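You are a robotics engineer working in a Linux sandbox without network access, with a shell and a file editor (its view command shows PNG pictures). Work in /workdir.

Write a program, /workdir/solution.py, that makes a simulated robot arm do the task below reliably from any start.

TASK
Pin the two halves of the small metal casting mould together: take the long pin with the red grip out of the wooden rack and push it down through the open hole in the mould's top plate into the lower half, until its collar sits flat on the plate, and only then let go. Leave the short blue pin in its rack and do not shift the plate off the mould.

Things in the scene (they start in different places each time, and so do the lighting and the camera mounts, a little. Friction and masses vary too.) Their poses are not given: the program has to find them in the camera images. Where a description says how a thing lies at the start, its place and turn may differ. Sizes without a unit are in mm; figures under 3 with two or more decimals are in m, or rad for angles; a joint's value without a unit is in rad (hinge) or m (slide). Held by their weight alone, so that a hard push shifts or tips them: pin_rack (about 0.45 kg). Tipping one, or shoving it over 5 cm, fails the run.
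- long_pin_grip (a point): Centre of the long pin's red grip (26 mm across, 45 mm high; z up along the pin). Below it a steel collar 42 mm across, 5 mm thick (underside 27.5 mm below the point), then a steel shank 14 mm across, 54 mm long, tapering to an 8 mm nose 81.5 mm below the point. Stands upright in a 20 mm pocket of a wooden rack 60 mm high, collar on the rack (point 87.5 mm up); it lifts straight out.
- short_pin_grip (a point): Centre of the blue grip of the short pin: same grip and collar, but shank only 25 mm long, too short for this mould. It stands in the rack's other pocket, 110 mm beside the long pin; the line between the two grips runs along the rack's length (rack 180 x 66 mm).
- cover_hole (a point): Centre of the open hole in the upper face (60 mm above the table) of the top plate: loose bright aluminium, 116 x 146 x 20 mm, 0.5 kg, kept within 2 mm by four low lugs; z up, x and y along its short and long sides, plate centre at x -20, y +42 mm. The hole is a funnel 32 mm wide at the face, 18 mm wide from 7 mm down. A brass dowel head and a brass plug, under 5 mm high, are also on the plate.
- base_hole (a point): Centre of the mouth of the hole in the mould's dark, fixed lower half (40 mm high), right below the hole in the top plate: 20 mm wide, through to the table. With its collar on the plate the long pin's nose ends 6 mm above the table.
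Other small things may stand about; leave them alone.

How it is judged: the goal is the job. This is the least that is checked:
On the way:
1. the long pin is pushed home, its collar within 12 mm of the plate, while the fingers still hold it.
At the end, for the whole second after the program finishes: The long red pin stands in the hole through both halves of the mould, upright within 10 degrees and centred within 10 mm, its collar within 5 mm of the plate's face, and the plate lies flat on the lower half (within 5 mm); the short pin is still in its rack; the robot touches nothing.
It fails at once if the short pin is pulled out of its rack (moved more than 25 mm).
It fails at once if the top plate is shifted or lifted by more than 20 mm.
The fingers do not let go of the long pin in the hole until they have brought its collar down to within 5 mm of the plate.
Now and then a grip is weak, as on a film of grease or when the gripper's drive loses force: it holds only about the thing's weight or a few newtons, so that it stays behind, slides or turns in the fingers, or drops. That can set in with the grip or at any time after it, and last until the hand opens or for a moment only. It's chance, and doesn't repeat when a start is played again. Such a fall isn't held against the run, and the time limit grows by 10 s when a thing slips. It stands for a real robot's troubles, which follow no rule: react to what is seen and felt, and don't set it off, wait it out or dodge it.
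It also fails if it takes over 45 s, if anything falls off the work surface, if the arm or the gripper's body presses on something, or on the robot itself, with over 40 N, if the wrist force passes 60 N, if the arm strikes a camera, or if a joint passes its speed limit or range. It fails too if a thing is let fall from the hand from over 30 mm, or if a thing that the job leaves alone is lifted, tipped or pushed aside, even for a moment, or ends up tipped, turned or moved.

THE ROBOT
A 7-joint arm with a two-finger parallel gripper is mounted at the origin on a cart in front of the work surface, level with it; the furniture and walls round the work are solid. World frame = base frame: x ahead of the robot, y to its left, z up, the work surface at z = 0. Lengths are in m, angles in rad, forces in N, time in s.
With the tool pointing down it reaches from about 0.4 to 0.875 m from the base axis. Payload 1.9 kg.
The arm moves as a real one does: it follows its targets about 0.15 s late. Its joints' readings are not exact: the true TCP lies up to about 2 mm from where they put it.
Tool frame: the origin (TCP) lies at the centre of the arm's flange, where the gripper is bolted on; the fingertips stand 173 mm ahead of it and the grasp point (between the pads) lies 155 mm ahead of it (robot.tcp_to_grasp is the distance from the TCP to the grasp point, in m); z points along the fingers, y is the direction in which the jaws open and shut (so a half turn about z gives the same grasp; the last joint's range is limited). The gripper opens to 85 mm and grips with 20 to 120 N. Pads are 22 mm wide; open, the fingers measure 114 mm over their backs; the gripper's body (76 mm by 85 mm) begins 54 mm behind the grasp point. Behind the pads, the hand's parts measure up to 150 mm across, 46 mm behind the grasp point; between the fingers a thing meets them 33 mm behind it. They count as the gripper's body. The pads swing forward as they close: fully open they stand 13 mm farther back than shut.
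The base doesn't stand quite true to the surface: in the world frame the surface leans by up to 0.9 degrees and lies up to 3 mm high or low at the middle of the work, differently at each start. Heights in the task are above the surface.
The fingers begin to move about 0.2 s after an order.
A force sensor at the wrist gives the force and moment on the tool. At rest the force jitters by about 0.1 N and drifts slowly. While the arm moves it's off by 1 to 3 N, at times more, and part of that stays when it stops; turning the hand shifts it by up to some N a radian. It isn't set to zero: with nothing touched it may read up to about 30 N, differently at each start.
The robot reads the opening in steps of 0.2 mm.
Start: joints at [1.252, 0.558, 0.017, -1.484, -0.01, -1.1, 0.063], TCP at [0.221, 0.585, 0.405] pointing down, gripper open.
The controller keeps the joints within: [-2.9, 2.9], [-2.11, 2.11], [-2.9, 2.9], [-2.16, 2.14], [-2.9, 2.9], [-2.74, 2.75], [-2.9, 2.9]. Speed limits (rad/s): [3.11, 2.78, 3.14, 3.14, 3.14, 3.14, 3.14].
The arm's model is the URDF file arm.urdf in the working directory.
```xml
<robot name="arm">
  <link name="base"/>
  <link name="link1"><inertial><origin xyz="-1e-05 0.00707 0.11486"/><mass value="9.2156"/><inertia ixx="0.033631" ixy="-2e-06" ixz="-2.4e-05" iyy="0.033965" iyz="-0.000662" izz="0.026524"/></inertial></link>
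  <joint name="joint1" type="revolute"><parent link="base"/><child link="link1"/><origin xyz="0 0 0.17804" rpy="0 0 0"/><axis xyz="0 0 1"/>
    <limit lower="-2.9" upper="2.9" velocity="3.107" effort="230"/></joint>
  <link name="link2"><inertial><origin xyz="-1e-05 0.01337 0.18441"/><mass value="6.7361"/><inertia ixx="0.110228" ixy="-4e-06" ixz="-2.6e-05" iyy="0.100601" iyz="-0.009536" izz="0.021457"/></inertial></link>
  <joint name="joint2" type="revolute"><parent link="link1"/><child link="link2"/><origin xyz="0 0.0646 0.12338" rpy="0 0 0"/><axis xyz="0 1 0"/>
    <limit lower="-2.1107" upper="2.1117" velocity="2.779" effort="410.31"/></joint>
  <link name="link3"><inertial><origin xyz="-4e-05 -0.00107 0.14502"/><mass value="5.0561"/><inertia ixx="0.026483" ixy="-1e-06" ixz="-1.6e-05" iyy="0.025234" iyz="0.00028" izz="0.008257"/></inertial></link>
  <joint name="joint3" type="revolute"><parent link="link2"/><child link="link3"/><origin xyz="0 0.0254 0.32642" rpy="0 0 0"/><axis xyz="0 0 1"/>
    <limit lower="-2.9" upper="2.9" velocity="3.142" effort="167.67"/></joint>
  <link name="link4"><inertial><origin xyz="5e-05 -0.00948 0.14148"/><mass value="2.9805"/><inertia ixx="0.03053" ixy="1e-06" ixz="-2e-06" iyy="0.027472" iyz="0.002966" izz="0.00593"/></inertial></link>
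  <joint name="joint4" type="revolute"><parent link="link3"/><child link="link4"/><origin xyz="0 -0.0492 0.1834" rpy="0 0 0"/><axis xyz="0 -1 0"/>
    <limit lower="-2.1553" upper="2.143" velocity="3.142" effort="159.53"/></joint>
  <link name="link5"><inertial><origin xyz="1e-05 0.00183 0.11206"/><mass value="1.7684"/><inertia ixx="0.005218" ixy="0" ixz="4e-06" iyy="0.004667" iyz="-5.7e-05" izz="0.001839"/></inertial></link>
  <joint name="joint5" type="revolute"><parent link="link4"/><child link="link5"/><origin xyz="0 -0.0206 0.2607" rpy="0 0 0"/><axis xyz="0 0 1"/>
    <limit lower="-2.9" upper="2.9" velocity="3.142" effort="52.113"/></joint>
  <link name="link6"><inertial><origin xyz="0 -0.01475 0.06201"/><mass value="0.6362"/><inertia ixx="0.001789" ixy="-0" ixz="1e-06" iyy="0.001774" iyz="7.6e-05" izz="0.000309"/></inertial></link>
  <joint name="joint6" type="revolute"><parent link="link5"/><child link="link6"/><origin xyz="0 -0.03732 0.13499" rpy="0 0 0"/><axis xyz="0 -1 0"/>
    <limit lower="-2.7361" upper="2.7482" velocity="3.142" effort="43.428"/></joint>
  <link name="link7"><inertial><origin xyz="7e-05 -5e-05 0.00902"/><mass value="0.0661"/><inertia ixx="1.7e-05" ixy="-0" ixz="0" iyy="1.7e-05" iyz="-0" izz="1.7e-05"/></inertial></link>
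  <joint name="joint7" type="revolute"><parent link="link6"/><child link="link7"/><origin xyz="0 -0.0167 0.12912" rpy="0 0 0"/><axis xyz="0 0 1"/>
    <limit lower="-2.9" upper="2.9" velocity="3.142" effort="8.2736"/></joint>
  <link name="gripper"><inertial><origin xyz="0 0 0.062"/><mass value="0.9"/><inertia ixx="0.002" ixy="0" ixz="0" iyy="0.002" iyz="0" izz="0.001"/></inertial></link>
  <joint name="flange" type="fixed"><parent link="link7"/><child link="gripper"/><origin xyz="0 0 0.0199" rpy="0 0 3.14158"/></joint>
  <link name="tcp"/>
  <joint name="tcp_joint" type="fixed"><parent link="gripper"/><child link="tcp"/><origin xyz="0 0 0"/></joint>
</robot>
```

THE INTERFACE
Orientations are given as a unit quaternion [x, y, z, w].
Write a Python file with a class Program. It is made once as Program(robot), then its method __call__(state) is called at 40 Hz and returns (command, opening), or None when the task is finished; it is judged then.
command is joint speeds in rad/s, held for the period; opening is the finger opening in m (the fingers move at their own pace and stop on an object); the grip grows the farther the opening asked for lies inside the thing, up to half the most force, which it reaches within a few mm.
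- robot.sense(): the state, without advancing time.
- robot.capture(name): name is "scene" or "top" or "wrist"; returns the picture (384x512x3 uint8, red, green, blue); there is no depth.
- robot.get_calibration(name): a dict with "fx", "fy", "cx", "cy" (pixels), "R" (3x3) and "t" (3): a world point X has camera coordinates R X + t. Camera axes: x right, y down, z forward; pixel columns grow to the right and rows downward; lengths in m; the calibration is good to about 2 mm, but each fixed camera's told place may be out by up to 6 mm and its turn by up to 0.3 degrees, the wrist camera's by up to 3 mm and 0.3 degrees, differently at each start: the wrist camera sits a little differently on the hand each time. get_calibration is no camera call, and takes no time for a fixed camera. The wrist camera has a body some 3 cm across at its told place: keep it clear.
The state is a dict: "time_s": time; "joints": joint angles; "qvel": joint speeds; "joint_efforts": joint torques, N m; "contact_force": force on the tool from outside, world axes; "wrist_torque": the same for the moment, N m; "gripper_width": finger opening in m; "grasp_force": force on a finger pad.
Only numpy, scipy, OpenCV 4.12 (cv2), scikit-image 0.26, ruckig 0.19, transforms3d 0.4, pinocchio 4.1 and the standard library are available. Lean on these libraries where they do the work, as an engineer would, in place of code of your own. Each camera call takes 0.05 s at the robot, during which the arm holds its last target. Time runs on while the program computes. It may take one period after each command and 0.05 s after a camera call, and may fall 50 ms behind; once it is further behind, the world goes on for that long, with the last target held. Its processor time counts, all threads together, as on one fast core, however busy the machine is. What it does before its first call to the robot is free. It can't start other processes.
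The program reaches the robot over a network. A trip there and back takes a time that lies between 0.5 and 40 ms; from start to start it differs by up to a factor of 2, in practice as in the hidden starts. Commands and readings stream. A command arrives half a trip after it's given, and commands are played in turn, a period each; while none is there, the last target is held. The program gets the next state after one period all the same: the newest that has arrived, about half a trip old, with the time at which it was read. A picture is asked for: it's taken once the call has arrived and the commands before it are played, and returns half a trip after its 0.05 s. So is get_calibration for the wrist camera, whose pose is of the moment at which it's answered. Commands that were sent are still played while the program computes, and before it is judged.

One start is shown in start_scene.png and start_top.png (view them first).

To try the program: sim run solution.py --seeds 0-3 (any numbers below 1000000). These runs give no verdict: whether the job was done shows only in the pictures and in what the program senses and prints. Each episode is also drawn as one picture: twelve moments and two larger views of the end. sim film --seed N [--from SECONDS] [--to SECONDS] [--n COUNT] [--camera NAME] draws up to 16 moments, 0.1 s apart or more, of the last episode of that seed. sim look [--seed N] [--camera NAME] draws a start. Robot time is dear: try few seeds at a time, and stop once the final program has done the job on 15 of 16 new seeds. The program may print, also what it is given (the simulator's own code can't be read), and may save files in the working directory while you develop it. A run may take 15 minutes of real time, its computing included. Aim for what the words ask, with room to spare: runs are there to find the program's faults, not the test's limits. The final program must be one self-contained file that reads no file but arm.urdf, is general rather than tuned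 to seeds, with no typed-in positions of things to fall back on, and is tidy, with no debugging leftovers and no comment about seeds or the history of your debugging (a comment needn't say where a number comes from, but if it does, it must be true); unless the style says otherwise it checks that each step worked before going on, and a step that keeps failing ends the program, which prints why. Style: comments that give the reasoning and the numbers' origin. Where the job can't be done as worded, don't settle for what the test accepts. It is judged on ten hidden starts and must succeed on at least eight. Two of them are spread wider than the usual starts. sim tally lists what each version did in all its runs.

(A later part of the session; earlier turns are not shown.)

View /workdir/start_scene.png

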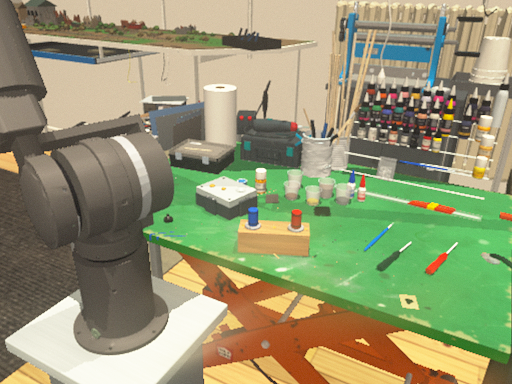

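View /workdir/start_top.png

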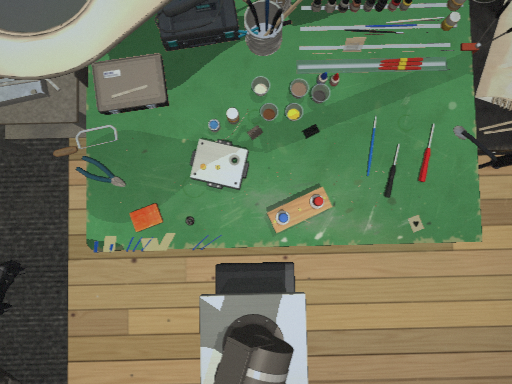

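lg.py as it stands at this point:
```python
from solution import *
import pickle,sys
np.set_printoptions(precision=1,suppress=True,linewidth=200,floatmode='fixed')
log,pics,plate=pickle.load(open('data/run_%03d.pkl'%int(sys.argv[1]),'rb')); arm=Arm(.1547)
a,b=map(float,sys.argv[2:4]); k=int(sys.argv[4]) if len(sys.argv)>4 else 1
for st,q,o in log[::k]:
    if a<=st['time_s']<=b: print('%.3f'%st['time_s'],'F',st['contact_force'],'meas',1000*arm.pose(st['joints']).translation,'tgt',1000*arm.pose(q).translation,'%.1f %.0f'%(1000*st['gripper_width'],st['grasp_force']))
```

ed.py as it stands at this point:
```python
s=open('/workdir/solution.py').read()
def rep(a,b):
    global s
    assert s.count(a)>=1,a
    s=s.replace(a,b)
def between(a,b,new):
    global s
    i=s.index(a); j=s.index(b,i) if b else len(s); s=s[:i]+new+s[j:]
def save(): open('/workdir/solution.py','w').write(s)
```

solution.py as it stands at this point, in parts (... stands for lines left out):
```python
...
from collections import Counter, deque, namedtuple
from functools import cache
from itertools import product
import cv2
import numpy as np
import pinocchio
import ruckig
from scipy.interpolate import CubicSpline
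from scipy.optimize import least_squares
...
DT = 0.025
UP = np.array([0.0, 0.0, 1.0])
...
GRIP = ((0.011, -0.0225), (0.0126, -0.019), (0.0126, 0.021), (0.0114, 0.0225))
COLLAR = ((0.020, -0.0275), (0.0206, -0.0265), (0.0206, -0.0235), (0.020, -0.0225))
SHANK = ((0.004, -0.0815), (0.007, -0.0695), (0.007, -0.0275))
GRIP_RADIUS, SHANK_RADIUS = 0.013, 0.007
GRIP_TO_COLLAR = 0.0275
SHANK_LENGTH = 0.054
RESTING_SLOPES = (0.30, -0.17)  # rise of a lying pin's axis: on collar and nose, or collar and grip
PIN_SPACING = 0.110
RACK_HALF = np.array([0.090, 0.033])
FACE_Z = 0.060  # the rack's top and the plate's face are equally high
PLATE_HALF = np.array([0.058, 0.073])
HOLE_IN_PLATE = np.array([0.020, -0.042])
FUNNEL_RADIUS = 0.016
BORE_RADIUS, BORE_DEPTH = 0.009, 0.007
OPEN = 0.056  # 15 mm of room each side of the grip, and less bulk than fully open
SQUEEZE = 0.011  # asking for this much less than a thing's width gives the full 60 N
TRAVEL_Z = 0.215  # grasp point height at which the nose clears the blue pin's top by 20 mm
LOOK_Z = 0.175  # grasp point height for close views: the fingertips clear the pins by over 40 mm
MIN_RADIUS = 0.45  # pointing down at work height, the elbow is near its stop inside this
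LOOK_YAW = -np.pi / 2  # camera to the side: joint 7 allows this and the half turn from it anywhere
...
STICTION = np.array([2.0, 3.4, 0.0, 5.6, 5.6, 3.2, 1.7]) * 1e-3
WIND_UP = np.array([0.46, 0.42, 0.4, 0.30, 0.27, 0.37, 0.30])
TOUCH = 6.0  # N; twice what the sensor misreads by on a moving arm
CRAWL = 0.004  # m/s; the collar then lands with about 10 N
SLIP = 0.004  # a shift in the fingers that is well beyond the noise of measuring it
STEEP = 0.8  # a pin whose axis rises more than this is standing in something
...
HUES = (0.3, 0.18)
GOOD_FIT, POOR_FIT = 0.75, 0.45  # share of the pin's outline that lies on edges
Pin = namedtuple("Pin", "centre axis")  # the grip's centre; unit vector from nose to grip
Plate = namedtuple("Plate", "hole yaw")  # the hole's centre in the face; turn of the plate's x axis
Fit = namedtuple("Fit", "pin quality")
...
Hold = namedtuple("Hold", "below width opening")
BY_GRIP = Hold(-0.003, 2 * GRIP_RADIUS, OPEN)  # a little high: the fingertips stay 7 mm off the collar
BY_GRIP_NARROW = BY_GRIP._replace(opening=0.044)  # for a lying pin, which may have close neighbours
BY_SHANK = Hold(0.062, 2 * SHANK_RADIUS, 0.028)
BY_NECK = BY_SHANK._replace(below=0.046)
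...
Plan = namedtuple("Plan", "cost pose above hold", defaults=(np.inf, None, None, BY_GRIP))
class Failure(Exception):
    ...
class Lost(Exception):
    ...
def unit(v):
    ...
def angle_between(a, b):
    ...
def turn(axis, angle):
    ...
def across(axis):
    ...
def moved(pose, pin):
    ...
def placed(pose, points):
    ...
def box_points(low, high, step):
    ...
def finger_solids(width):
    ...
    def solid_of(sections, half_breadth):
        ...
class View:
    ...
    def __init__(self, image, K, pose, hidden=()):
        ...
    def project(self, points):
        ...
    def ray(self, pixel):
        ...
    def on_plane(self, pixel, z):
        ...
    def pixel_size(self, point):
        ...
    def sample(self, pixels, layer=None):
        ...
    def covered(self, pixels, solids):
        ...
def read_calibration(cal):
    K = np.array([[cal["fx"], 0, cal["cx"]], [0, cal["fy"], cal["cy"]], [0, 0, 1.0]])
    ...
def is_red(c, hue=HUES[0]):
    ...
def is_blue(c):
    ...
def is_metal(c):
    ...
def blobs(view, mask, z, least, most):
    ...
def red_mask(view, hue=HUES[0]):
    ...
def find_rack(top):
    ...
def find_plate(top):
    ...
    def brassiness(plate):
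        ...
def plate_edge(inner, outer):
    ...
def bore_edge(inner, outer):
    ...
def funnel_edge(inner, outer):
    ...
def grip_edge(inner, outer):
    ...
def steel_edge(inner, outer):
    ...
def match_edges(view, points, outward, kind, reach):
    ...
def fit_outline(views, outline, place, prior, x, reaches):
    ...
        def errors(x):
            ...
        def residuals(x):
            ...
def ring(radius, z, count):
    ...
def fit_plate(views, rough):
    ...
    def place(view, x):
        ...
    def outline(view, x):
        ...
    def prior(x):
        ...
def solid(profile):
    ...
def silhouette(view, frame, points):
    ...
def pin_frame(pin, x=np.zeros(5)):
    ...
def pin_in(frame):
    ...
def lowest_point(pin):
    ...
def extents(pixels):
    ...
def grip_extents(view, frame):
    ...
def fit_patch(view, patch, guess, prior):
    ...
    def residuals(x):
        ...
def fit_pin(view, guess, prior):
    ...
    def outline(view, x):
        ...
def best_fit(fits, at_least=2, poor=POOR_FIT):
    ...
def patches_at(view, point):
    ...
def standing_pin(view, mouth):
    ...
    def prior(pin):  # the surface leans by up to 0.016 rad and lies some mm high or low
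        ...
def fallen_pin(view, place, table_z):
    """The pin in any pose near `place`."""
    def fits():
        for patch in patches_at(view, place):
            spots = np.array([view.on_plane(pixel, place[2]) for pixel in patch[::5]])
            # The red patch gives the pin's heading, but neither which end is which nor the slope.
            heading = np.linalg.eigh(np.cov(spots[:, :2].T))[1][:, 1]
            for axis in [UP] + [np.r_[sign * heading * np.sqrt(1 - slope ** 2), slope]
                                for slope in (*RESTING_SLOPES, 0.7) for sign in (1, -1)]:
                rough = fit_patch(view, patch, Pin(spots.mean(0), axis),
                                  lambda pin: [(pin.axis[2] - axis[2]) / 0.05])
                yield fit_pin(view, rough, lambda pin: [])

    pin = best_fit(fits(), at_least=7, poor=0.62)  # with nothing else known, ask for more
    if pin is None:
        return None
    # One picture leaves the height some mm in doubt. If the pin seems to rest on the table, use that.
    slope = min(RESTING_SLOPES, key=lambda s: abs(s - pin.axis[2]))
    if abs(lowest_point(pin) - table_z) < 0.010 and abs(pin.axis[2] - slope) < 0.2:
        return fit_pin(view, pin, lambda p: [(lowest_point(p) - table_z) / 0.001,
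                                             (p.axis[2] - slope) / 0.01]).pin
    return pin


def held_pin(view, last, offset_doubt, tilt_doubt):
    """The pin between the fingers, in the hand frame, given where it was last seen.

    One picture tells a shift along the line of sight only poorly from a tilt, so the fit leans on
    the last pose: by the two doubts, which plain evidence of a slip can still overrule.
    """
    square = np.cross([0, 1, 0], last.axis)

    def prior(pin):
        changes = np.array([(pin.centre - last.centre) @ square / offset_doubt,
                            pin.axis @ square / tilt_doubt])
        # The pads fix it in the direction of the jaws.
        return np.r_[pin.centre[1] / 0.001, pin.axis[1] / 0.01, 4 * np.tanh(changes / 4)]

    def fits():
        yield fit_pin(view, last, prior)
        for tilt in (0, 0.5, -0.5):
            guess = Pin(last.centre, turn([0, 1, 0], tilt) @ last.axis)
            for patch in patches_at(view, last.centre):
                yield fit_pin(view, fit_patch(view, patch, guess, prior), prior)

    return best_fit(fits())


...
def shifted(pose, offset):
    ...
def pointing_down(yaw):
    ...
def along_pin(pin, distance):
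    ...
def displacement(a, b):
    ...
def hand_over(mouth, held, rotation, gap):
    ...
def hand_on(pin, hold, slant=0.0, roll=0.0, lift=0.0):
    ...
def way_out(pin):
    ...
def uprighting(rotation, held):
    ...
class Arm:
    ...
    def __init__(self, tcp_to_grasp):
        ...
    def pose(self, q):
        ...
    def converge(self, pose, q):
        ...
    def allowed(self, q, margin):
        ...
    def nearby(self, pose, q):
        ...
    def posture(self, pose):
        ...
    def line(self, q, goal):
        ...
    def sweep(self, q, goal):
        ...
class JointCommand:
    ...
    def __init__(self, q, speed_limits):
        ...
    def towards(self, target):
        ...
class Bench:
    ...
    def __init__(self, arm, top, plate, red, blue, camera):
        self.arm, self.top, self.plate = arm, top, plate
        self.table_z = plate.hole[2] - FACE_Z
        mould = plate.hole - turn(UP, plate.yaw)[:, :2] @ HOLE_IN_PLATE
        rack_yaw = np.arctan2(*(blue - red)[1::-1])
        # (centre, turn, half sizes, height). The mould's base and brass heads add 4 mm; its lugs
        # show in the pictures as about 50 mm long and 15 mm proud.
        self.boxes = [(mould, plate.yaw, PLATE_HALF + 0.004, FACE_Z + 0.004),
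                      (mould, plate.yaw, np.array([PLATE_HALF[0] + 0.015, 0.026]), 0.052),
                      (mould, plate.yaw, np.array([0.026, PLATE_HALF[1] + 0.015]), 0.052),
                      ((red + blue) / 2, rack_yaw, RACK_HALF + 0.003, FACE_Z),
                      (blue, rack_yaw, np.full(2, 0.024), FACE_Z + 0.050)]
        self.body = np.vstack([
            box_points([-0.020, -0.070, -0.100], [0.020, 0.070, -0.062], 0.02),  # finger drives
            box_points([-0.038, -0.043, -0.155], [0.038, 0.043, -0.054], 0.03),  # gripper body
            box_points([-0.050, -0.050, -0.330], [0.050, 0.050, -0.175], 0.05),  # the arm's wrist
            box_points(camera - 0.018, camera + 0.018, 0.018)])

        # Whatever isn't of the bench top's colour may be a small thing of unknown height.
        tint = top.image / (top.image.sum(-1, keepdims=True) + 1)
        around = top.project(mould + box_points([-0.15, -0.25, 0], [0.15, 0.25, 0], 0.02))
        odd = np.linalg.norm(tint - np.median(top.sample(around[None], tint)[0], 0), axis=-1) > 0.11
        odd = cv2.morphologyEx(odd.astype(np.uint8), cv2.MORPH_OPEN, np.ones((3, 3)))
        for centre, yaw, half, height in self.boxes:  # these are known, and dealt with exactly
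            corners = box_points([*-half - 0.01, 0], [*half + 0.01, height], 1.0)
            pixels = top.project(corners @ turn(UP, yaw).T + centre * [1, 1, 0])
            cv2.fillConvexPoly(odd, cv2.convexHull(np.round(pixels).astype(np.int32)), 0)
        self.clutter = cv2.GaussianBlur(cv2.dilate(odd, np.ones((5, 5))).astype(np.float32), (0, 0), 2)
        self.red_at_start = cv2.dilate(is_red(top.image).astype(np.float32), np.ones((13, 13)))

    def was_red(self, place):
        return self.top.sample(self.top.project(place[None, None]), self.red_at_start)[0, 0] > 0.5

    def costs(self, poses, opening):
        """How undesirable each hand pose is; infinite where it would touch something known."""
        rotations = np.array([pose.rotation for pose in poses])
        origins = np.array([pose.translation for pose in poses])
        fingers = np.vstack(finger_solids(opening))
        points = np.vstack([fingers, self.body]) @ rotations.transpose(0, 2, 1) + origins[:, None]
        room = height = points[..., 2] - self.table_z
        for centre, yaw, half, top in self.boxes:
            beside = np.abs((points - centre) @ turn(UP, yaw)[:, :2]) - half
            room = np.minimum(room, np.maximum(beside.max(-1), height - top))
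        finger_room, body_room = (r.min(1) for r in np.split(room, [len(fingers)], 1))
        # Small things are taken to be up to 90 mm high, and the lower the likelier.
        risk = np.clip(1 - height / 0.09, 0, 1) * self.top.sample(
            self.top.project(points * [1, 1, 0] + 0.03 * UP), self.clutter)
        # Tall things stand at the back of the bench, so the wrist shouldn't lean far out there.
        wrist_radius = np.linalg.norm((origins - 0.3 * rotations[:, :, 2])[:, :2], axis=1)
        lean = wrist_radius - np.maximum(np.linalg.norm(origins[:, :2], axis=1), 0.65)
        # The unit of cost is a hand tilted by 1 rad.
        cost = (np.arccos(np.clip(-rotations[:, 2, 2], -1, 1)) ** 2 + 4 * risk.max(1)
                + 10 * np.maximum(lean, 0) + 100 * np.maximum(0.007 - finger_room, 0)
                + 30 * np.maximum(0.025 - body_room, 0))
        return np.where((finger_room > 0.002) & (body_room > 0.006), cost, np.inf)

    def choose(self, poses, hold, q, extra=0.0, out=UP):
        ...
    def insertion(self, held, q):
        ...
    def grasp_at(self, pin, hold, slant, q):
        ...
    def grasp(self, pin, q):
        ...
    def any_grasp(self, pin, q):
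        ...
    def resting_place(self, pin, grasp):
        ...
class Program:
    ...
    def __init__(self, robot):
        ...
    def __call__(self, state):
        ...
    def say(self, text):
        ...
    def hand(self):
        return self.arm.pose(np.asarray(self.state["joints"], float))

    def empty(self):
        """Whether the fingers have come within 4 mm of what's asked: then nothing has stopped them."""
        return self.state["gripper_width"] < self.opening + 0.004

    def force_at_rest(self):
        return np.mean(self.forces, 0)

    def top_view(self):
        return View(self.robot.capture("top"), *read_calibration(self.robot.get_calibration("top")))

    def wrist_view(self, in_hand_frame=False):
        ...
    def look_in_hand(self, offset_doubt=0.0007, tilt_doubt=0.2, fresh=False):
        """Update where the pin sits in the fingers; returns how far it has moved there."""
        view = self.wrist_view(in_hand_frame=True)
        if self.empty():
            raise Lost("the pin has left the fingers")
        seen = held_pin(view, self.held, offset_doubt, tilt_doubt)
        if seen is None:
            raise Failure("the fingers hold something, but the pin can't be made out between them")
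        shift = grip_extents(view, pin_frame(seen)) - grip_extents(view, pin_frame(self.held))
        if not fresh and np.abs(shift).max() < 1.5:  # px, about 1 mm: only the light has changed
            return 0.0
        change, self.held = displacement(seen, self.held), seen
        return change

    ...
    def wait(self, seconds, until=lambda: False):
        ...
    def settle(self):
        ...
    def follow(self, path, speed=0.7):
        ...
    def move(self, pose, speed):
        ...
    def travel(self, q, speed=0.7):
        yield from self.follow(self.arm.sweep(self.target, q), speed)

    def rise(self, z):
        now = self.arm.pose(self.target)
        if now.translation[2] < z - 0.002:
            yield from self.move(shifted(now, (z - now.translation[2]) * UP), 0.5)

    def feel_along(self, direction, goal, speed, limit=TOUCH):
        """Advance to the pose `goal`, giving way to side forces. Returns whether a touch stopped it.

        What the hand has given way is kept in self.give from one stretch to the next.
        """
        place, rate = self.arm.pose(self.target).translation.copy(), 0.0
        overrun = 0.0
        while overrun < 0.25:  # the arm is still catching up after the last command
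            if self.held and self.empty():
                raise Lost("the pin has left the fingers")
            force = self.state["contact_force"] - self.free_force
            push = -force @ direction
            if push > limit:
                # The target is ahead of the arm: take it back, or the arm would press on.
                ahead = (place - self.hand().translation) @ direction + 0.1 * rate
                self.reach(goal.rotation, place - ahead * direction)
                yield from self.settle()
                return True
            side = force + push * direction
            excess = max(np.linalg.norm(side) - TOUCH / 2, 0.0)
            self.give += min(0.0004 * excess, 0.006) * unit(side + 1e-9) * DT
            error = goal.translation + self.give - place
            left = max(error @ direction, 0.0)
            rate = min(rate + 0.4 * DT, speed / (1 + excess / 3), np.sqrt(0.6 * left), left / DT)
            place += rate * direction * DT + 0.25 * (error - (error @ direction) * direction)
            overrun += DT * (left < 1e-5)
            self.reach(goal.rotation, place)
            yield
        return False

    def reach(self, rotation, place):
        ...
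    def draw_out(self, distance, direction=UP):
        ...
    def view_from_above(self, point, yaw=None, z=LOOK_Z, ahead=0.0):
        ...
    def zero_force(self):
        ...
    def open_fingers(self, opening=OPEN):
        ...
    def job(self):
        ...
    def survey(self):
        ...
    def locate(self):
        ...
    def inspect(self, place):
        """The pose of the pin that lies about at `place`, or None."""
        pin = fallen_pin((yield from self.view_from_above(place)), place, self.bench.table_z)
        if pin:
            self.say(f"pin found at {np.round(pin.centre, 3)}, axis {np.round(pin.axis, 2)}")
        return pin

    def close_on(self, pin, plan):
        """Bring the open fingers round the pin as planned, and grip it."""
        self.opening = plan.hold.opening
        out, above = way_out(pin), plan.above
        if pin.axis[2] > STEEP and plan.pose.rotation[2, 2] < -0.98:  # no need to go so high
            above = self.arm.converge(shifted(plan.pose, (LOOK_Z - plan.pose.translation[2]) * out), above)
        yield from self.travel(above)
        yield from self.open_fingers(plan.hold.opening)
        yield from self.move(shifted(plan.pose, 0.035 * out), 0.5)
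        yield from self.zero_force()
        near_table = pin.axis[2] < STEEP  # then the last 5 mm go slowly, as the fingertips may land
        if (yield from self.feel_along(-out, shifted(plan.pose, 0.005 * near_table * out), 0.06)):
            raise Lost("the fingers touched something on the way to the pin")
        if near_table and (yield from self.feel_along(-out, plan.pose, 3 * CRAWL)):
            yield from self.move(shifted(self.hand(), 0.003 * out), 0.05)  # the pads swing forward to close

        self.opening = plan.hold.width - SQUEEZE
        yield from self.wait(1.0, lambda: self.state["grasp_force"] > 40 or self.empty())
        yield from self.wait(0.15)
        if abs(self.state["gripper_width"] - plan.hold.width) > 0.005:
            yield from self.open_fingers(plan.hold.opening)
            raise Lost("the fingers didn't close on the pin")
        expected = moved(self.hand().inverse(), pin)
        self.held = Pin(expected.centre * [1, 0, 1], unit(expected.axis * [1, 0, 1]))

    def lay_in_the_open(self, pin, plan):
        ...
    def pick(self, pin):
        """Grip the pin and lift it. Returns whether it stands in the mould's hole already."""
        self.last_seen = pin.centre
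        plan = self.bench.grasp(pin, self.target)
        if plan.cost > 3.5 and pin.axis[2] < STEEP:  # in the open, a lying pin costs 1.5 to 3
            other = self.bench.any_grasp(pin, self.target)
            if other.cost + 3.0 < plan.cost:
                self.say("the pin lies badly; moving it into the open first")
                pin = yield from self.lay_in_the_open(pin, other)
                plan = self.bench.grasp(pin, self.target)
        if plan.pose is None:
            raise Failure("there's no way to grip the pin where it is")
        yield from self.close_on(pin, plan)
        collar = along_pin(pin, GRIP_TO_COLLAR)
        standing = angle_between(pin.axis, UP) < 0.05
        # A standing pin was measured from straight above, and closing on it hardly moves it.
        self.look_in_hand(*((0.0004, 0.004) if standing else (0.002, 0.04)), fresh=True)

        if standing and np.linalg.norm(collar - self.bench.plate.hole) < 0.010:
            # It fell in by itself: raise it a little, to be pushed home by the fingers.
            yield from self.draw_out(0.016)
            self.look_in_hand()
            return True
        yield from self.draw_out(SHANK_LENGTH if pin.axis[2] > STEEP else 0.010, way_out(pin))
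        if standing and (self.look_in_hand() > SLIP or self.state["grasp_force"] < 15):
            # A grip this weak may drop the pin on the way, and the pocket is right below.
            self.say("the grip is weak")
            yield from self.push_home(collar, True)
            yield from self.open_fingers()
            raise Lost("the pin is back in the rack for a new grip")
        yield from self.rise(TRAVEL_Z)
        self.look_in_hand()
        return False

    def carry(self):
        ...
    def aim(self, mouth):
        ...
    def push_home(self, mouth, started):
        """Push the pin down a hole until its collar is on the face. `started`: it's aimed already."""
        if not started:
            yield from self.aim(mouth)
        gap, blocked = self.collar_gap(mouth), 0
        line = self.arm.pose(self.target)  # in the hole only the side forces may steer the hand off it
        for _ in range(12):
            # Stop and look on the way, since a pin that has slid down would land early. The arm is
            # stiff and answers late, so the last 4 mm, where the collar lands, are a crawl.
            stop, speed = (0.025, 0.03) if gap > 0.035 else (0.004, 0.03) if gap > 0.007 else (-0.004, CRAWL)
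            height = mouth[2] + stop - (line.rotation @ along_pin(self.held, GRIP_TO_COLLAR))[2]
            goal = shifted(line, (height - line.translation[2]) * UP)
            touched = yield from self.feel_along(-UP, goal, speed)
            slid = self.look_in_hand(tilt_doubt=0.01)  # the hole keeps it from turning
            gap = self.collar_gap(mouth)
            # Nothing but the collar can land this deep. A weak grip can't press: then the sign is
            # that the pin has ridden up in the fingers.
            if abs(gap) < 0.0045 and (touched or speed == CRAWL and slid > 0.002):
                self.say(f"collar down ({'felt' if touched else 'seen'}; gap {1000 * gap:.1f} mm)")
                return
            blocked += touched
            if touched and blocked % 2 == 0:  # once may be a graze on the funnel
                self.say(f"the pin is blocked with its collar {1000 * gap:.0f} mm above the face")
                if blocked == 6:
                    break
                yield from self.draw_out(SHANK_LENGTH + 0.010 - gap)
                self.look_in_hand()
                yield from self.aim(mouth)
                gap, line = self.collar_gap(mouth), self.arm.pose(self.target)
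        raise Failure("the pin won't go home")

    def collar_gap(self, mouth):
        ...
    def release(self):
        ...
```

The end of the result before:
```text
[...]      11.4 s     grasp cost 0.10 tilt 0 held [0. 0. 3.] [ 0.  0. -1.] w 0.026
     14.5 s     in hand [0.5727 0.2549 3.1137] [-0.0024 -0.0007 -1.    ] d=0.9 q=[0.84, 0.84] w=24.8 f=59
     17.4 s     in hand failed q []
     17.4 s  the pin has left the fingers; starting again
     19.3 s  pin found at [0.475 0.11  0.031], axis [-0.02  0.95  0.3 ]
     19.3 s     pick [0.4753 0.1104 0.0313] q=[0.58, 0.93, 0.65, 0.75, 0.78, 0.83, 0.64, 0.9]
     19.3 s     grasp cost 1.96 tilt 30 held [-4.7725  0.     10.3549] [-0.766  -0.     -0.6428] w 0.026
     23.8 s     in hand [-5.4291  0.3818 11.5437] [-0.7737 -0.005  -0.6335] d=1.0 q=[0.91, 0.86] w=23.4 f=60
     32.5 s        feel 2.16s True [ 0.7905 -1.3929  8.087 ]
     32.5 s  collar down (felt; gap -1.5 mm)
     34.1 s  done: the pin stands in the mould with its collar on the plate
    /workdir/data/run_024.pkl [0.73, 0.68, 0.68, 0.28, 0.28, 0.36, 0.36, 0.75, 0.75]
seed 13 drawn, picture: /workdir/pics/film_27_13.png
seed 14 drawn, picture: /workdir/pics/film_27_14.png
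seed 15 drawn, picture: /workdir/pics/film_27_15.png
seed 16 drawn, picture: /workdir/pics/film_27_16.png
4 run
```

```bash
cd /workdir; python -c "
import pickle,cv2,numpy as np
L=lambda n:pickle.load(open('data/run_%03d.pkl'%n,'rb'))[1]
cv2.imwrite('m.png',np.hstack([p[0][...,::-1] for p in (L(21)[-1],L(22)[-1],L(22)[0])]))"; python lg.py 22 16.6 17.6 2; python lg.py 24 9 10 3;  sim film --seed 14 --from 16.8 --to 17.6 --n 4 --camera wrist
```

View /workdir/m.png

```text
16.600 F [ 5.1  4.8 -2.2] meas [614.4  11.3  76.1] tgt [613.3  11.2  74.0] 43.9 0
16.650 F [ 5.3  4.7 -2.4] meas [614.6  11.2  75.9] tgt [613.3  11.2  74.0] 43.9 0
16.700 F [ 5.4  4.4 -2.3] meas [614.6  11.1  75.8] tgt [613.3  11.2  74.0] 43.9 0
16.750 F [ 5.1  4.4 -1.9] meas [614.5  11.1  75.7] tgt [613.3  11.2  73.7] 43.9 0
16.800 F [ 4.9  4.6 -2.0] meas [614.4  11.0  75.6] tgt [613.3  11.2  72.5] 43.9 0
16.850 F [ 4.9  4.3 -1.8] meas [614.4  11.0  75.4] tgt [613.3  11.2  70.2] 43.9 0
16.900 F [ 5.0  3.7 -1.0] meas [614.7  10.9  75.2] tgt [613.3  11.2  67.2] 43.9 0
16.950 F [ 5.2  4.1 -1.1] meas [614.9  10.9  74.2] tgt [613.3  11.2  64.2] 43.9 0
17.000 F [ 4.8  4.0 -1.4] meas [615.0  10.9  72.1] tgt [613.3  11.2  61.2] 43.9 0
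17.050 F [ 4.3  4.0 -1.6] meas [614.8  10.9  69.1] tgt [613.3  11.2  58.2] 43.9 0
17.100 F [ 4.8  4.5 -1.6] meas [614.4  10.9  65.7] tgt [613.3  11.2  55.2] 43.9 0
17.150 F [ 5.3  3.9 -1.1] meas [614.1  11.0  62.1] tgt [613.3  11.2  52.2] 43.9 0
17.200 F [ 5.2  4.3 -2.0] meas [613.9  11.0  58.7] tgt [613.3  11.2  49.2] 43.9 0
17.250 F [ 4.5  4.6 -2.2] meas [613.8  11.0  55.4] tgt [613.3  11.2  46.6] 43.9 0
17.300 F [ 4.9  4.7 -2.8] meas [613.7  11.0  52.3] tgt [613.3  11.2  44.8] 43.9 0
17.350 F [ 4.8  4.5 -2.3] meas [613.7  11.0  49.6] tgt [613.3  11.2  44.0] 43.9 0
17.400 F [ 2.9  3.7 18.4] meas [613.5  11.2  47.6] tgt [613.3  11.2  44.0] 43.9 0
17.450 F [ 0.7  2.0 33.8] meas [613.3  11.5  47.1] tgt [613.3  11.2  47.6] 43.9 0
17.500 F [ 1.5  2.2 27.2] meas [613.3  11.4  47.0] tgt [613.3  11.2  47.6] 43.9 0
17.550 F [ 3.2  2.9 13.8] meas [613.4  11.4  47.2] tgt [613.3  11.2  47.6] 43.9 0
17.600 F [3.5 3.2 9.2] meas [613.5  11.4  47.4] tgt [613.3  11.2  47.6] 43.9 0
9.050 F [ 4.3  0.9 22.4] meas [457.3 -79.1  95.9] tgt [456.6 -78.7  95.2] 24.8 59
9.225 F [4.3 0.5 4.6] meas [457.2 -79.1  95.7] tgt [456.6 -78.7  96.7] 25.9 5
9.300 F [4.5 0.6 4.3] meas [457.2 -79.1  95.9] tgt [456.6 -78.7 100.5] 25.9 4
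9.375 F [4.3 0.7 4.2] meas [455.9 -79.0  97.8] tgt [456.6 -78.7 105.7] 25.9 3
9.450 F [3.9 1.0 4.4] meas [455.1 -78.9 101.8] tgt [456.6 -78.7 111.0] 25.9 3
9.525 F [4.4 0.7 4.1] meas [456.6 -79.1 107.7] tgt [456.6 -78.7 116.2] 25.9 3
9.600 F [4.6 1.0 5.3] meas [457.7 -79.2 113.6] tgt [456.6 -78.7 121.5] 25.9 3
9.675 F [4.3 0.6 3.9] meas [458.0 -79.2 119.2] tgt [456.6 -78.7 126.7] 25.6 3
9.750 F [4.1 0.2 4.3] meas [458.0 -79.2 124.3] tgt [456.6 -78.7 132.0] 25.6 4
9.825 F [5.4 0.1 4.4] meas [458.0 -79.2 129.3] tgt [456.6 -78.7 137.2] 25.4 4
9.900 F [ 4.8 -0.0  5.2] meas [457.8 -79.2 134.3] tgt [456.6 -78.7 142.5] 17.8 0
9.975 F [4.2 1.2 5.2] meas [457.8 -79.2 139.3] tgt [456.6 -78.7 143.3] 14.9 0
picture: /workdir/pics/part_2_14.png
```

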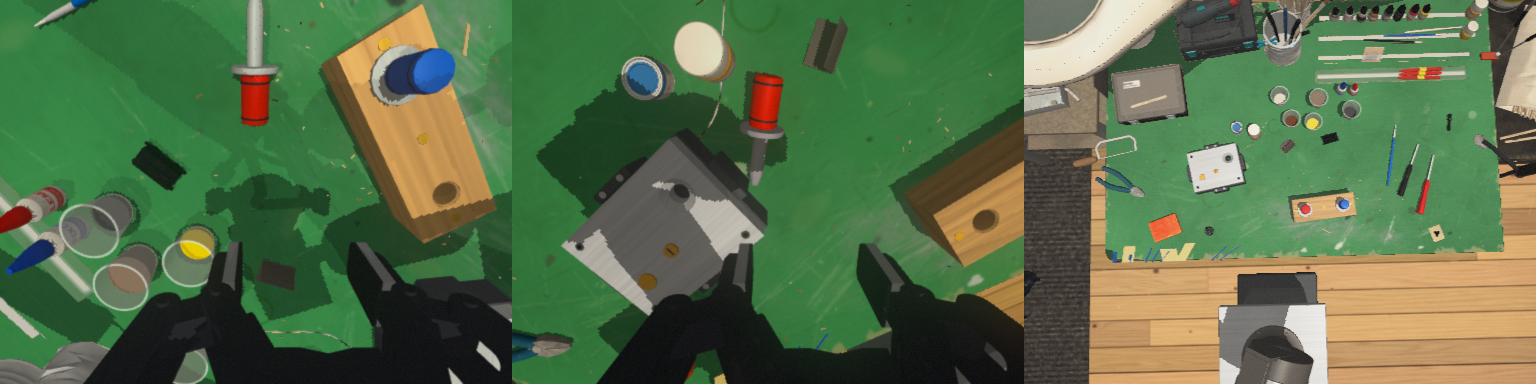

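```bash
cd /workdir; python - <<'E'
from ed import *
between("    # One picture leaves the height","def held_pin",'''    # One picture leaves the height some mm in doubt, and so does the lean of the table. If the pin
    # seems to rest on the table, split the difference and give it the slope it must then have.
    slope = min(RESTING_SLOPES, key=lambda s: abs(s - pin.axis[2]))
    if abs(lowest_point(pin) - table_z) < 0.015 and abs(pin.axis[2] - slope) < 0.2:
        z = (lowest_point(pin) + table_z) / 2
        return fit_pin(view, pin, lambda p: [(lowest_point(p) - z) / 0.001, (p.axis[2] - slope) / 0.01]).pin
    return pin


''')
rep('''        self.table_z = plate.hole[2] - FACE_Z
''','''        self.level = plate.hole[2] - FACE_Z  # the table's height at the mould
        self.table_z = self.level  # and where the hand goes down to it
        self.blocked = []  # grasps on the way to which the hand touched something
''')
rep("height - top)","points[..., 2] - self.level - top)")
rep("place, self.bench.table_z)","place, self.bench.level)")
rep('''axis {np.round(pin.axis, 2)}")
''','''axis {np.round(pin.axis, 2)}")
            if abs(lowest_point(pin) - self.bench.level) < 0.008:
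                self.bench.table_z = lowest_point(pin)
''')
rep('''        # Small things are taken to be up to 90 mm high, and the lower the likelier.
        risk = np.clip(1 - height / 0.09, 0, 1)''','''        # Small things are taken to be between 60 and 120 mm high.
        risk = np.clip(2 - height / 0.06, 0, 1)''')
rep("points * [1, 1, 0] + 0.03 * UP","points * [1, 1, 0] + 0.04 * UP")
rep('''        return np.where((finger_room''','''        for pose in self.blocked:
            alike = np.sum(rotations[:, :, 1:] * pose.rotation[:, 1:], 1)
            cost += 5 * ((np.abs(alike).min(1) > 0.95) & (np.linalg.norm(origins - pose.translation, axis=1) < 0.02))
        return np.where((finger_room''')
rep('''            raise Lost("the fingers touched something on''','''            self.bench.blocked.append(plan.pose)
            raise Lost("the hand touched something on''')
rep("other.cost + 3.0 < plan.cost","other.cost + 2.0 < plan.cost")
rep('''        if abs(self.state["gripper_width"] - plan.hold.width) > 0.005:
            yield from self.open_fingers(plan.hold.opening)
            raise Lost("the fingers didn't close on the pin")''','''        if abs(self.state["gripper_width"] - plan.hold.width) > 0.005 or self.weak():
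            yield from self.open_fingers(plan.hold.opening)
            raise Lost("the fingers didn't close firmly on the pin")''')
rep('''self.state["grasp_force"] < 15)''','''self.weak())''')
rep('''    def force_at_rest''','''    def weak(self):
        return self.state["grasp_force"] < 15  # a sound grip has 60 N

    def force_at_rest''')
rep('''            raise Failure("the fingers hold something, but the pin can't be made out between them")
''','''            # The opening says it's there, and landing at the right depth has to bear that out.
            self.say("the pin can't be made out between the fingers")
            return 0.0
''')
save()
E
cat > t7.py <<'E'
from solution import *
import pickle,time,sys
np.set_printoptions(precision=3,suppress=True,linewidth=200)
arm=Arm(.1547);V=lambda p:View(p[0],p[1],pinocchio.SE3(p[2]),p[3])
def desc(p,pin):
    if p.pose is None: return 'NONE'
    h=moved(p.pose.inverse(),pin); return 'cost %.2f tilt %d slant %d at %d'%(p.cost,np.degrees(np.arccos(-p.pose.rotation[2,2])),np.degrees(np.arctan2(h.axis[0],-h.axis[2])),1000*p.hold.below)
for n,place in ((21,[.554,-.233,.03]),(22,[.615,.012,.04]),(18,[.537,.007,.04]),(17,[.624,.058,.04]),(14,[.537,.049,.04]),(15,[.547,-.1,.04])):
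    log,pics,pl=pickle.load(open('data/run_%03d.pkl'%n,'rb'))
    top=V(pics[0]); plate=Plate(*pl); e=(plate.hole-find_plate(top).hole)*[1,1,0]; top=View(top.image,top.K,shifted(top.pose,e)); red,blue=find_rack(top)
    b=Bench(arm,top,plate,red,blue,np.array([.08,-.022,-.124])); q=log[-1][1]
    p=fallen_pin(V(pics[-1]),np.array(place),b.level); b.table_z=lowest_point(p)
    o=b.any_grasp(p,q); g2=''
    if o.pose is not None:
        r=b.resting_place(p,o); p2=moved(r.pose*o.pose.inverse(),p); g2=(round(r.cost,2),p2.centre,desc(b.grasp(p2,r.above),p2))
    print(n,p.centre,p.axis,round(b.table_z-b.level,4),desc(b.grasp(p,q),p),'|',desc(o,p),g2)
E
python t7.py
```

```text
21 [ 0.553 -0.234  0.014] [ 0.534  0.828 -0.17 ] -0.0053 cost 2.59 tilt 39 slant -59 at -3 | cost 0.58 tilt 12 slant -105 at 46 (np.float64(2.27), array([ 0.573, -0.177,  0.014]), 'cost 3.21 tilt 39 slant -59 at -3')
22 [0.615 0.012 0.028] [ 0.752 -0.59   0.295] 0.0001 cost 5.99 tilt 16 slant 59 at -3 | cost 3.46 tilt 22 slant 75 at -3 (np.float64(2.76), array([ 0.5  , -0.   ,  0.028]), 'cost 1.62 tilt 32 slant -40 at -3')
18 [0.537 0.007 0.015] [ 0.908  0.383 -0.17 ] -0.0036 NONE | NONE 
17 [0.623 0.058 0.016] [ 0.926  0.339 -0.168] -0.0006 NONE | cost 1.56 tilt 29 slant -119 at 62 (np.float64(5.82), array([ 0.547, -0.055,  0.016]), 'cost 6.03 tilt 49 slant -50 at -3')
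14 [0.537 0.05  0.03 ] [0.299 0.906 0.299] -0.0003 NONE | cost 0.68 tilt 17 slant -90 at 46 (np.float64(3.85), array([ 0.55, -0.  ,  0.03]), 'cost 1.64 tilt 22 slant -50 at -3')
15 [ 0.547 -0.098  0.013] [ 0.199 -0.965 -0.168] -0.0013 cost 6.27 tilt 29 slant -70 at -3 | cost 0.03 tilt 5 slant 105 at 62 (np.float64(4.36), array([ 0.498, -0.05 ,  0.013]), 'cost 4.42 tilt 29 slant -70 at -3')
```

```bash
cd /workdir; python - <<'E'
from ed import *
between("        # Whatever isn't of the bench top's colour","        self.red_at_start",'''        self.clutter = self.guess_heights(mould)
''')
rep('''    def was_red(''','''    def guess_heights(self, middle):
        """A map, in the top picture, of how high the other things on the bench may stand."""
        top = self.top
        tint = top.image / (top.image.sum(-1, keepdims=True) + 1)
        around = top.project(middle + box_points([-0.15, -0.25, 0], [0.15, 0.25, 0], 0.02))
        odd = np.linalg.norm(tint - np.median(top.sample(around[None], tint)[0], 0), axis=-1) > 0.11
        odd = odd.astype(np.uint8)  # whatever isn't of the bench top's colour
        for centre, yaw, half, height in self.boxes:  # these are known, and dealt with exactly
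            corners = box_points([*-half - 0.01, 0], [*half + 0.01, height], 1.0)
            pixels = top.project(corners @ turn(UP, yaw).T + centre * [1, 1, 0])
            cv2.fillConvexPoly(odd, cv2.convexHull(np.round(pixels).astype(np.int32)), 0)
        count, labels = cv2.connectedComponents(cv2.morphologyEx(odd, cv2.MORPH_OPEN, np.ones((3, 3))))
        heights = np.zeros(count, np.float32)
        for i in range(1, count):
            width, length = sorted(cv2.minAreaRect(cv2.findNonZero(np.uint8(labels == i)))[1])
            lies_flat = length > 2.5 * width and width * top.pixel_size(middle) < 0.03
            heights[i] = 0.03 if lies_flat else 0.10  # a tool; or a cup or bottle
        return cv2.GaussianBlur(cv2.dilate(heights[labels], np.ones((7, 7))), (0, 0), 1.5)

    def was_red(''')
between("        # Small things are taken to be","        # Tall things",'''        # The risk is full 40 mm below a thing's guessed top and fades out 10 mm above it.
        guess = self.top.sample(self.top.project(points * [1, 1, 0] + 0.04 * UP), self.clutter)
        risk = np.clip((guess + 0.01 - height) / 0.05, 0, 1) * (guess > 0.005)
''')
save()
E
python t7.py
cat > slip_tail.py <<'E'
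_P2=Program
class Program(_P2):
    left=None
    def __call__(s,st):
        out=super().__call__(st)
        if out and s.left is None and s.held and s.bench:
            p=s.hand().translation; d=np.linalg.norm((p-s.bench.plate.hole)[:2]); dr=np.linalg.norm((p-s.pocket)[:2])
            if {'pocket':dr<.02 and p[2]>.115,'carry':dr>.06,'hole':d<.02 and p[2]<.112,'mouth':d<.02 and p[2]<.14}[WHERE]: s.left=TICKS; s.say('   INJECT')
        if out and s.left: s.left-=1; return out[0],0.028
        return out
E
mk(){ (cat solution.py dbg_tail.py; echo "WHERE='$1'; TICKS=$2"; cat slip_tail.py) > slip.py; echo "== $1 $2"; sim run slip.py --seeds $3 | grep -v "d=0.0 q=\[0.[789]"; }
mk pocket 4 17; mk mouth 14 18
```

```text
21 [ 0.553 -0.234  0.014] [ 0.534  0.828 -0.17 ] -0.0053 cost 2.56 tilt 39 slant -59 at -3 | cost 0.19 tilt 12 slant -105 at 62 (np.float64(1.61), array([ 0.553, -0.234,  0.014]), 'cost 2.57 tilt 39 slant -59 at -3')
22 [0.615 0.012 0.028] [ 0.752 -0.59   0.295] 0.0001 cost 6.30 tilt 22 slant -50 at -3 | cost 4.19 tilt 16 slant 59 at -3 (np.float64(1.8), array([ 0.5  , -0.   ,  0.028]), 'cost 1.63 tilt 32 slant -40 at -3')
18 [0.537 0.007 0.015] [ 0.908  0.383 -0.17 ] -0.0036 NONE | NONE 
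17 [0.623 0.058 0.016] [ 0.926  0.339 -0.168] -0.0006 NONE | cost 1.05 tilt 29 slant -119 at 62 (np.float64(5.51), array([ 0.547, -0.055,  0.016]), 'cost 6.65 tilt 39 slant -59 at -3')
14 [0.537 0.05  0.03 ] [0.299 0.906 0.299] -0.0003 NONE | cost 0.68 tilt 17 slant -90 at 46 (np.float64(3.17), array([ 0.55, -0.  ,  0.03]), 'cost 1.64 tilt 16 slant -59 at -3')
15 [ 0.547 -0.098  0.013] [ 0.199 -0.965 -0.168] -0.0013 cost 6.69 tilt 29 slant -70 at -3 | cost 0.03 tilt 5 slant 105 at 62 (np.float64(4.21), array([ 0.498, -0.05 ,  0.013]), 'cost 2.95 tilt 29 slant -70 at -3')
== pocket 4
seed 17: ran (26.92 s, 1.0 s of it while the program computed)
  peaks (forces smoothed over 0.04 s; joint_speed as a share of its limit): {'wrist_N': 18.0, 'joint_speed': 0.73}
  printed:
      5.3 s  hole at [ 0.5129 -0.2736  0.0614]
      6.8 s     pick [0.4787 0.0612 0.0912] q=[0.99, 0.99]
      6.8 s     grasp cost 0.12 tilt 0 held [0. 0. 3.] [ 0.  0. -1.] w 0.026
      9.8 s     in hand [0.1648 0.2894 3.1898] [-0.001  -0.0014 -1.    ] d=0.7 q=[0.93, 0.93] w=24.8 f=59
     10.3 s     INJECT
     10.7 s  the pin has left the fingers; starting again
     12.2 s     pick [0.4801 0.062  0.0912] q=[0.93, 0.93, 0.98, 0.98]
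     12.2 s     grasp cost 0.12 tilt 0 held [0. 0. 3.] [ 0.  0. -1.] w 0.026
     15.2 s     in hand [0.4271 0.3381 3.2008] [-0.0015 -0.0021 -1.    ] d=0.7 q=[0.93, 0.93] w=24.8 f=59
     16.5 s     in hand [0.4271 0.3381 3.2008] [-0.0015 -0.0021 -1.    ] d=0.0 q=[1.0, 1.0] w=24.8 f=59
     24.0 s        feel 1.88s True [ 0.9109 -0.3608 10.6633]
     24.1 s  collar down (felt; gap -1.0 mm)
     25.5 s  done: the pin stands in the mould with its collar on the plate
    /workdir/data/run_025.pkl [0.93, 0.93, 0.99, 0.99]
seed 17 drawn, picture: /workdir/pics/film_28_17.png
1 run
== mouth 14
seed 18: ran (18.36 s, 1.2 s of it while the program computed)
  peaks (forces smoothed over 0.04 s; joint_speed as a share of its limit): {'wrist_N': 51.64, 'joint_speed': 0.73}
  printed:
      5.1 s  hole at [0.4946 0.0589 0.0647]
      6.6 s     pick [ 0.4442 -0.2622  0.0905] q=[0.99, 0.99]
      6.6 s     grasp cost 0.12 tilt 0 held [0. 0. 3.] [ 0.  0. -1.] w 0.026
      9.7 s     in hand [0.0113 0.2059 3.455 ] [ 0.0001  0.0018 -1.    ] d=0.4 q=[0.92, 0.92] w=24.8 f=59
     13.7 s     in hand [0.0113 0.2059 3.455 ] [ 0.0001  0.0018 -1.    ] d=0.0 q=[1.0, 1.0] w=24.5 f=59
     14.8 s     INJECT
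     15.6 s        feel 1.70s True [-3.238  -0.5313 17.1336]
     15.7 s     in hand [ 0.1716 -0.0368 30.3088] [ 0.0029  0.0022 -1.    ] d=26.9 q=[0.11, 0.95] w=22.7 f=58
     15.7 s  collar down (felt; gap 0.7 mm)
     17.0 s  done: the pin stands in the mould with its collar on the plate
    /workdir/data/run_026.pkl [0.11, 0.95, 1.0, 0.99]
seed 18 drawn, picture: /workdir/pics/film_29_18.png
1 run
```

```bash
cd /workdir; python lg.py 26 14.75 15.7
```

```text
14.750 F [-3.7 -8.5 -1.9] meas [495.2  59.1 139.8] tgt [494.8  58.8 134.9] 24.5 59
14.775 F [-3.7 -8.3 -1.1] meas [495.2  59.1 139.0] tgt [494.8  58.8 134.1] 24.5 59
14.800 F [-3.8 -7.5 -0.5] meas [495.2  59.1 138.3] tgt [494.8  58.8 133.4] 24.5 59
14.825 F [-3.2 -8.1 -0.8] meas [495.2  59.1 137.5] tgt [494.8  58.8 132.6] 24.5 59
14.850 F [-2.9 -7.6 -0.7] meas [495.2  59.1 136.8] tgt [494.8  58.8 131.9] 24.5 59
14.875 F [-3.2 -7.7 -0.2] meas [495.3  59.1 136.0] tgt [494.8  58.8 131.1] 24.5 59
14.900 F [-3.2 -8.4 -1.3] meas [495.3  59.1 135.3] tgt [494.8  58.8 130.4] 24.5 59
14.925 F [-3.3 -8.3 -1.5] meas [495.3  59.1 134.5] tgt [494.8  58.8 129.6] 24.5 59
14.950 F [-3.1 -7.9 -1.5] meas [495.3  59.1 133.8] tgt [494.8  58.8 128.9] 24.5 59
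14.975 F [-3.4 -8.4  0.5] meas [495.3  59.1 133.0] tgt [494.8  58.8 128.1] 27.0 0
15.000 F [-3.5 -8.0  0.5] meas [495.3  59.1 132.3] tgt [494.8  58.8 127.4] 27.9 0
15.025 F [-3.6 -8.4 -0.1] meas [495.3  59.1 131.6] tgt [494.8  58.8 126.6] 27.9 0
15.050 F [-3.2 -8.9  1.0] meas [495.3  59.1 130.9] tgt [494.8  58.8 125.9] 28.1 0
15.075 F [-3.5 -8.5  1.1] meas [495.3  59.1 130.1] tgt [494.8  58.8 125.1] 28.1 0
15.100 F [-3.1 -8.4  1.3] meas [495.3  59.1 129.4] tgt [494.8  58.8 124.4] 28.1 0
15.125 F [-3.2 -7.9  0.7] meas [495.4  59.1 128.6] tgt [494.8  58.8 123.6] 28.1 0
15.150 F [-2.9 -8.1  0.1] meas [495.4  59.1 127.9] tgt [494.8  58.8 122.9] 28.1 0
15.175 F [-2.3 -8.6  0.2] meas [495.4  59.1 127.1] tgt [494.8  58.8 122.1] 28.1 0
15.200 F [-2.8 -8.6  0.7] meas [495.3  59.1 126.4] tgt [494.8  58.8 121.4] 28.1 0
15.225 F [-3.2 -8.5  0.7] meas [495.3  59.1 125.6] tgt [494.8  58.8 120.8] 28.1 0
15.250 F [-3.3 -7.6  0.5] meas [495.3  59.1 124.9] tgt [494.8  58.8 120.6] 28.1 0
15.275 F [-3.3 -7.8 -0.4] meas [495.3  59.1 124.1] tgt [494.8  58.8 120.6] 28.1 0
15.300 F [-3.0 -7.8  0.4] meas [495.3  59.0 123.4] tgt [494.8  58.8 120.6] 28.1 0
15.325 F [-2.4 -8.2  3.7] meas [495.2  59.0 122.8] tgt [494.8  58.8 120.6] 25.6 3
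15.350 F [-10.3  -7.0  48.7] meas [495.4  59.0 122.7] tgt [494.8  58.8 120.6] 23.0 59
15.375 F [-10.3  -6.7  59.7] meas [495.4  59.0 122.7] tgt [494.8  58.8 122.7] 23.0 57
15.400 F [-9.8 -7.4 54.4] meas [495.4  59.0 122.7] tgt [494.8  58.8 122.7] 23.0 56
15.425 F [-10.1  -6.5  55.7] meas [495.4  59.0 122.7] tgt [494.8  58.8 122.7] 23.0 56
15.450 F [-9.4 -7.1 48.9] meas [495.4  59.0 122.7] tgt [494.8  58.8 122.7] 23.0 57
15.475 F [-9.3 -7.6 36.7] meas [495.4  59.0 122.9] tgt [494.8  58.8 122.7] 23.0 57
15.500 F [-8.9 -8.0 24.9] meas [495.4  59.0 123.0] tgt [494.8  58.8 122.7] 22.7 58
15.525 F [-6.7 -8.1 16.7] meas [495.4  59.0 123.1] tgt [494.8  58.8 122.7] 22.7 58
15.550 F [-6.5 -8.3 15.2] meas [495.4  59.0 123.1] tgt [494.8  58.8 122.7] 22.7 58
15.575 F [-6.5 -8.4 16.2] meas [495.4  59.0 123.1] tgt [494.8  58.8 122.7] 22.7 58
15.600 F [-6.5 -8.4 16.2] meas [495.4  59.0 123.1] tgt [494.8  58.8 122.7] 22.7 58
```

```bash
cd /workdir; python - <<'E'
from ed import *
between("    def feel_along(","            side = force + push",'''    def feel_along(self, direction, goal, speed, limit=TOUCH):
        """Advance to the pose `goal`, giving way to side forces. Returns whether a touch stopped it.

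        What the hand has given way is kept in self.give from one stretch to the next.
        """
        place, rate = self.arm.pose(self.target).translation.copy(), 0.0
        width, weak = self.state["gripper_width"], self.weak()
        overrun = 0.0
        while overrun < 0.25:  # the arm is still catching up after the last command
            if self.held and self.empty():
                raise Lost("the pin has left the fingers")
            force = self.state["contact_force"] - self.free_force
            push = -force @ direction
            # If the grip changes on the way down, the pin may slide and land at any moment.
            slipping = self.held and direction[2] < 0 and (
                self.weak() != weak or abs(self.state["gripper_width"] - width) > 0.0008)
            if push > limit or slipping:
                # The target is ahead of the arm: take it back, or the arm would press on.
                ahead = (place - self.hand().translation) @ direction + 0.1 * rate
                self.reach(goal.rotation, place - ahead * direction)
                yield from self.settle()
                return push > limit
''')
rep('''            stop, speed = (0.025, 0.03) if gap > 0.035 else (0.004, 0.03) if gap > 0.007 else (-0.004, CRAWL)
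''','''            stop = 0.025 if gap > 0.035 else 0.004 if gap > 0.007 else -0.004
            speed = 0.022 if stop > 0 else CRAWL
''')
save()
E
mk(){ (cat solution.py dbg_tail.py; echo "WHERE='$1'; TICKS=$2"; sed "s/0.028/$4/" slip_tail.py) > slip.py; echo "== $1 $2"; sim run slip.py --seeds $3 | grep -v "d=0.0 q=\[0.[789]\|grasp cost\|drawn"; }
mk mouth 14 18 0.028; mk pocket 2 19 0.027;  mk carry 2 20 0.027; sed -i "s/'mouth':d<.02 and p\[2\]<.14/'mouth':d<.02 and p[2]<.14,'high':d<.02 and p[2]<.16/" slip_tail.py; mk high 14 21 0.029
```

```text
== mouth 14
seed 18: ran (25.62 s, 0.9 s of it while the program computed)
  peaks (forces smoothed over 0.04 s; joint_speed as a share of its limit): {'wrist_N': 25.93, 'joint_speed': 0.73}
  printed:
      4.8 s  hole at [0.4942 0.0652 0.0647]
      6.3 s     pick [ 0.4437 -0.2559  0.0905] q=[1.0, 1.0]
      9.4 s     in hand [-0.3036  0.6263  3.293 ] [ 0.0012  0.0019 -1.    ] d=0.8 q=[0.94, 0.94] w=24.8 f=59
     12.5 s     in hand [-0.3036  0.6263  3.293 ] [ 0.0012  0.0019 -1.    ] d=0.0 q=[1.0, 1.0] w=24.5 f=59
     13.3 s     in hand [-0.3036  0.6263  3.293 ] [ 0.0012  0.0019 -1.    ] d=0.0 q=[1.0, 1.0] w=24.5 f=59
     14.6 s     INJECT
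     15.3 s     in hand failed q []
     15.3 s  the pin has left the fingers; starting again
     16.8 s     pick [0.4949 0.0661 0.0947] q=[0.98, 0.98]
     19.7 s     in hand [0.3353 0.577  6.1377] [-0.0009  0.0027 -1.    ] d=2.5 q=[0.95, 0.95] w=24.5 f=60
     20.4 s     in hand [0.2543 0.4953 8.7089] [ 0.0037  0.0034 -1.    ] d=2.6 q=[0.97, 0.95] w=24.3 f=62
     22.8 s        feel 1.60s True [-0.2535  0.9363  9.6642]
     22.9 s  collar down (felt; gap -0.1 mm)
     24.2 s  done: the pin stands in the mould with its collar on the plate
    /workdir/data/run_027.pkl [0.94, 0.94, 0.99, 0.99]
1 run
== pocket 2
seed 19: ran (32.26 s, 1.27 s of it while the program computed)
  peaks (forces smoothed over 0.04 s; joint_speed as a share of its limit): {'wrist_N': 11.6, 'joint_speed': 0.73}
  printed:
      5.0 s  hole at [0.4937 0.0087 0.0612]
      6.5 s     pick [ 0.5526 -0.2934  0.0853] q=[0.98, 0.98]
      9.6 s     in hand [-0.5038  0.1465  2.3796] [ 0.0013  0.0011 -1.    ] d=1.6 q=[0.92, 0.9] w=24.8 f=60
     10.2 s     INJECT
     10.8 s     in hand [-0.321   0.1351 13.5251] [ 0.0094  0.0009 -1.    ] d=11.2 q=[0.75, 0.93] w=24.3 f=59
     10.8 s  the grip is weak
     14.5 s        feel 1.15s True [-1.8083  1.1717  8.1143]
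     14.6 s  collar down (felt; gap 2.1 mm)
     15.0 s  the pin is back in the rack for a new grip; starting again
     16.6 s     pick [ 0.5524 -0.2927  0.0854] q=[0.95, 0.95, 0.94, 0.97]
     19.7 s     in hand [-0.0204  0.2113  2.7338] [-0.0005  0.0014 -1.    ] d=1.1 q=[0.93, 0.94] w=24.8 f=60
     29.4 s        feel 1.85s True [-0.0308  0.155  -0.3003]
     29.4 s  collar down (felt; gap 0.3 mm)
     30.8 s  done: the pin stands in the mould with its collar on the plate
    /workdir/data/run_028.pkl [0.92, 0.92, 0.99, 0.99]
1 run
== carry 2
seed 20: ran (21.26 s, 0.92 s of it while the program computed)
  peaks (forces smoothed over 0.04 s; joint_speed as a share of its limit): {'wrist_N': 12.82, 'joint_speed': 0.73}
  printed:
      4.7 s  hole at [0.4417 0.1779 0.0592]
      6.3 s     pick [ 0.459  -0.2095  0.0917] q=[1.0, 0.98]
      9.4 s     in hand [0.3483 0.6247 4.3007] [-0.0009  0.0029 -1.    ] d=1.0 q=[0.8, 0.8] w=24.8 f=59
     11.8 s     INJECT
     12.7 s     in hand [ 0.7325  0.5992 14.3233] [-0.0032  0.0024 -1.    ] d=10.0 q=[0.39, 0.95] w=24.1 f=59
     18.5 s        feel 1.27s True [-1.5329  0.495  10.7709]
     18.5 s  collar down (felt; gap 1.2 mm)
     19.9 s  done: the pin stands in the mould with its collar on the plate
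    /workdir/data/run_029.pkl [0.88, 0.88, 0.86, 0.86]
1 run
== high 14
seed 21: ran (25.13 s, 1.16 s of it while the program computed)
  peaks (forces smoothed over 0.04 s; joint_speed as a share of its limit): {'wrist_N': 19.14, 'joint_speed': 0.73}
  printed:
      5.1 s  hole at [ 0.4765 -0.2166  0.0641]
      6.7 s     pick [0.5387 0.1463 0.0888] q=[1.0, 1.0]
      9.7 s     in hand [0.5353 0.696  4.0358] [-0.0025 -0.0035 -1.    ] d=1.2 q=[0.88, 0.91] w=24.8 f=59
     14.0 s     INJECT
     14.7 s     in hand failed q []
     14.7 s  the pin has left the fingers; starting again
     16.1 s     pick [ 0.4765 -0.2168  0.0944] q=[0.96, 0.96]
     19.1 s     in hand [0.5525 0.6197 6.0572] [-0.0023 -0.003  -1.    ] d=2.5 q=[0.67, 0.85] w=24.5 f=59
     22.4 s        feel 1.50s True [0.2338 0.275  8.2348]
     22.4 s  collar down (felt; gap 0.6 mm)
     23.7 s  done: the pin stands in the mould with its collar on the plate
    /workdir/data/run_030.pkl [0.92, 0.92, 0.98, 0.98]
1 run
```

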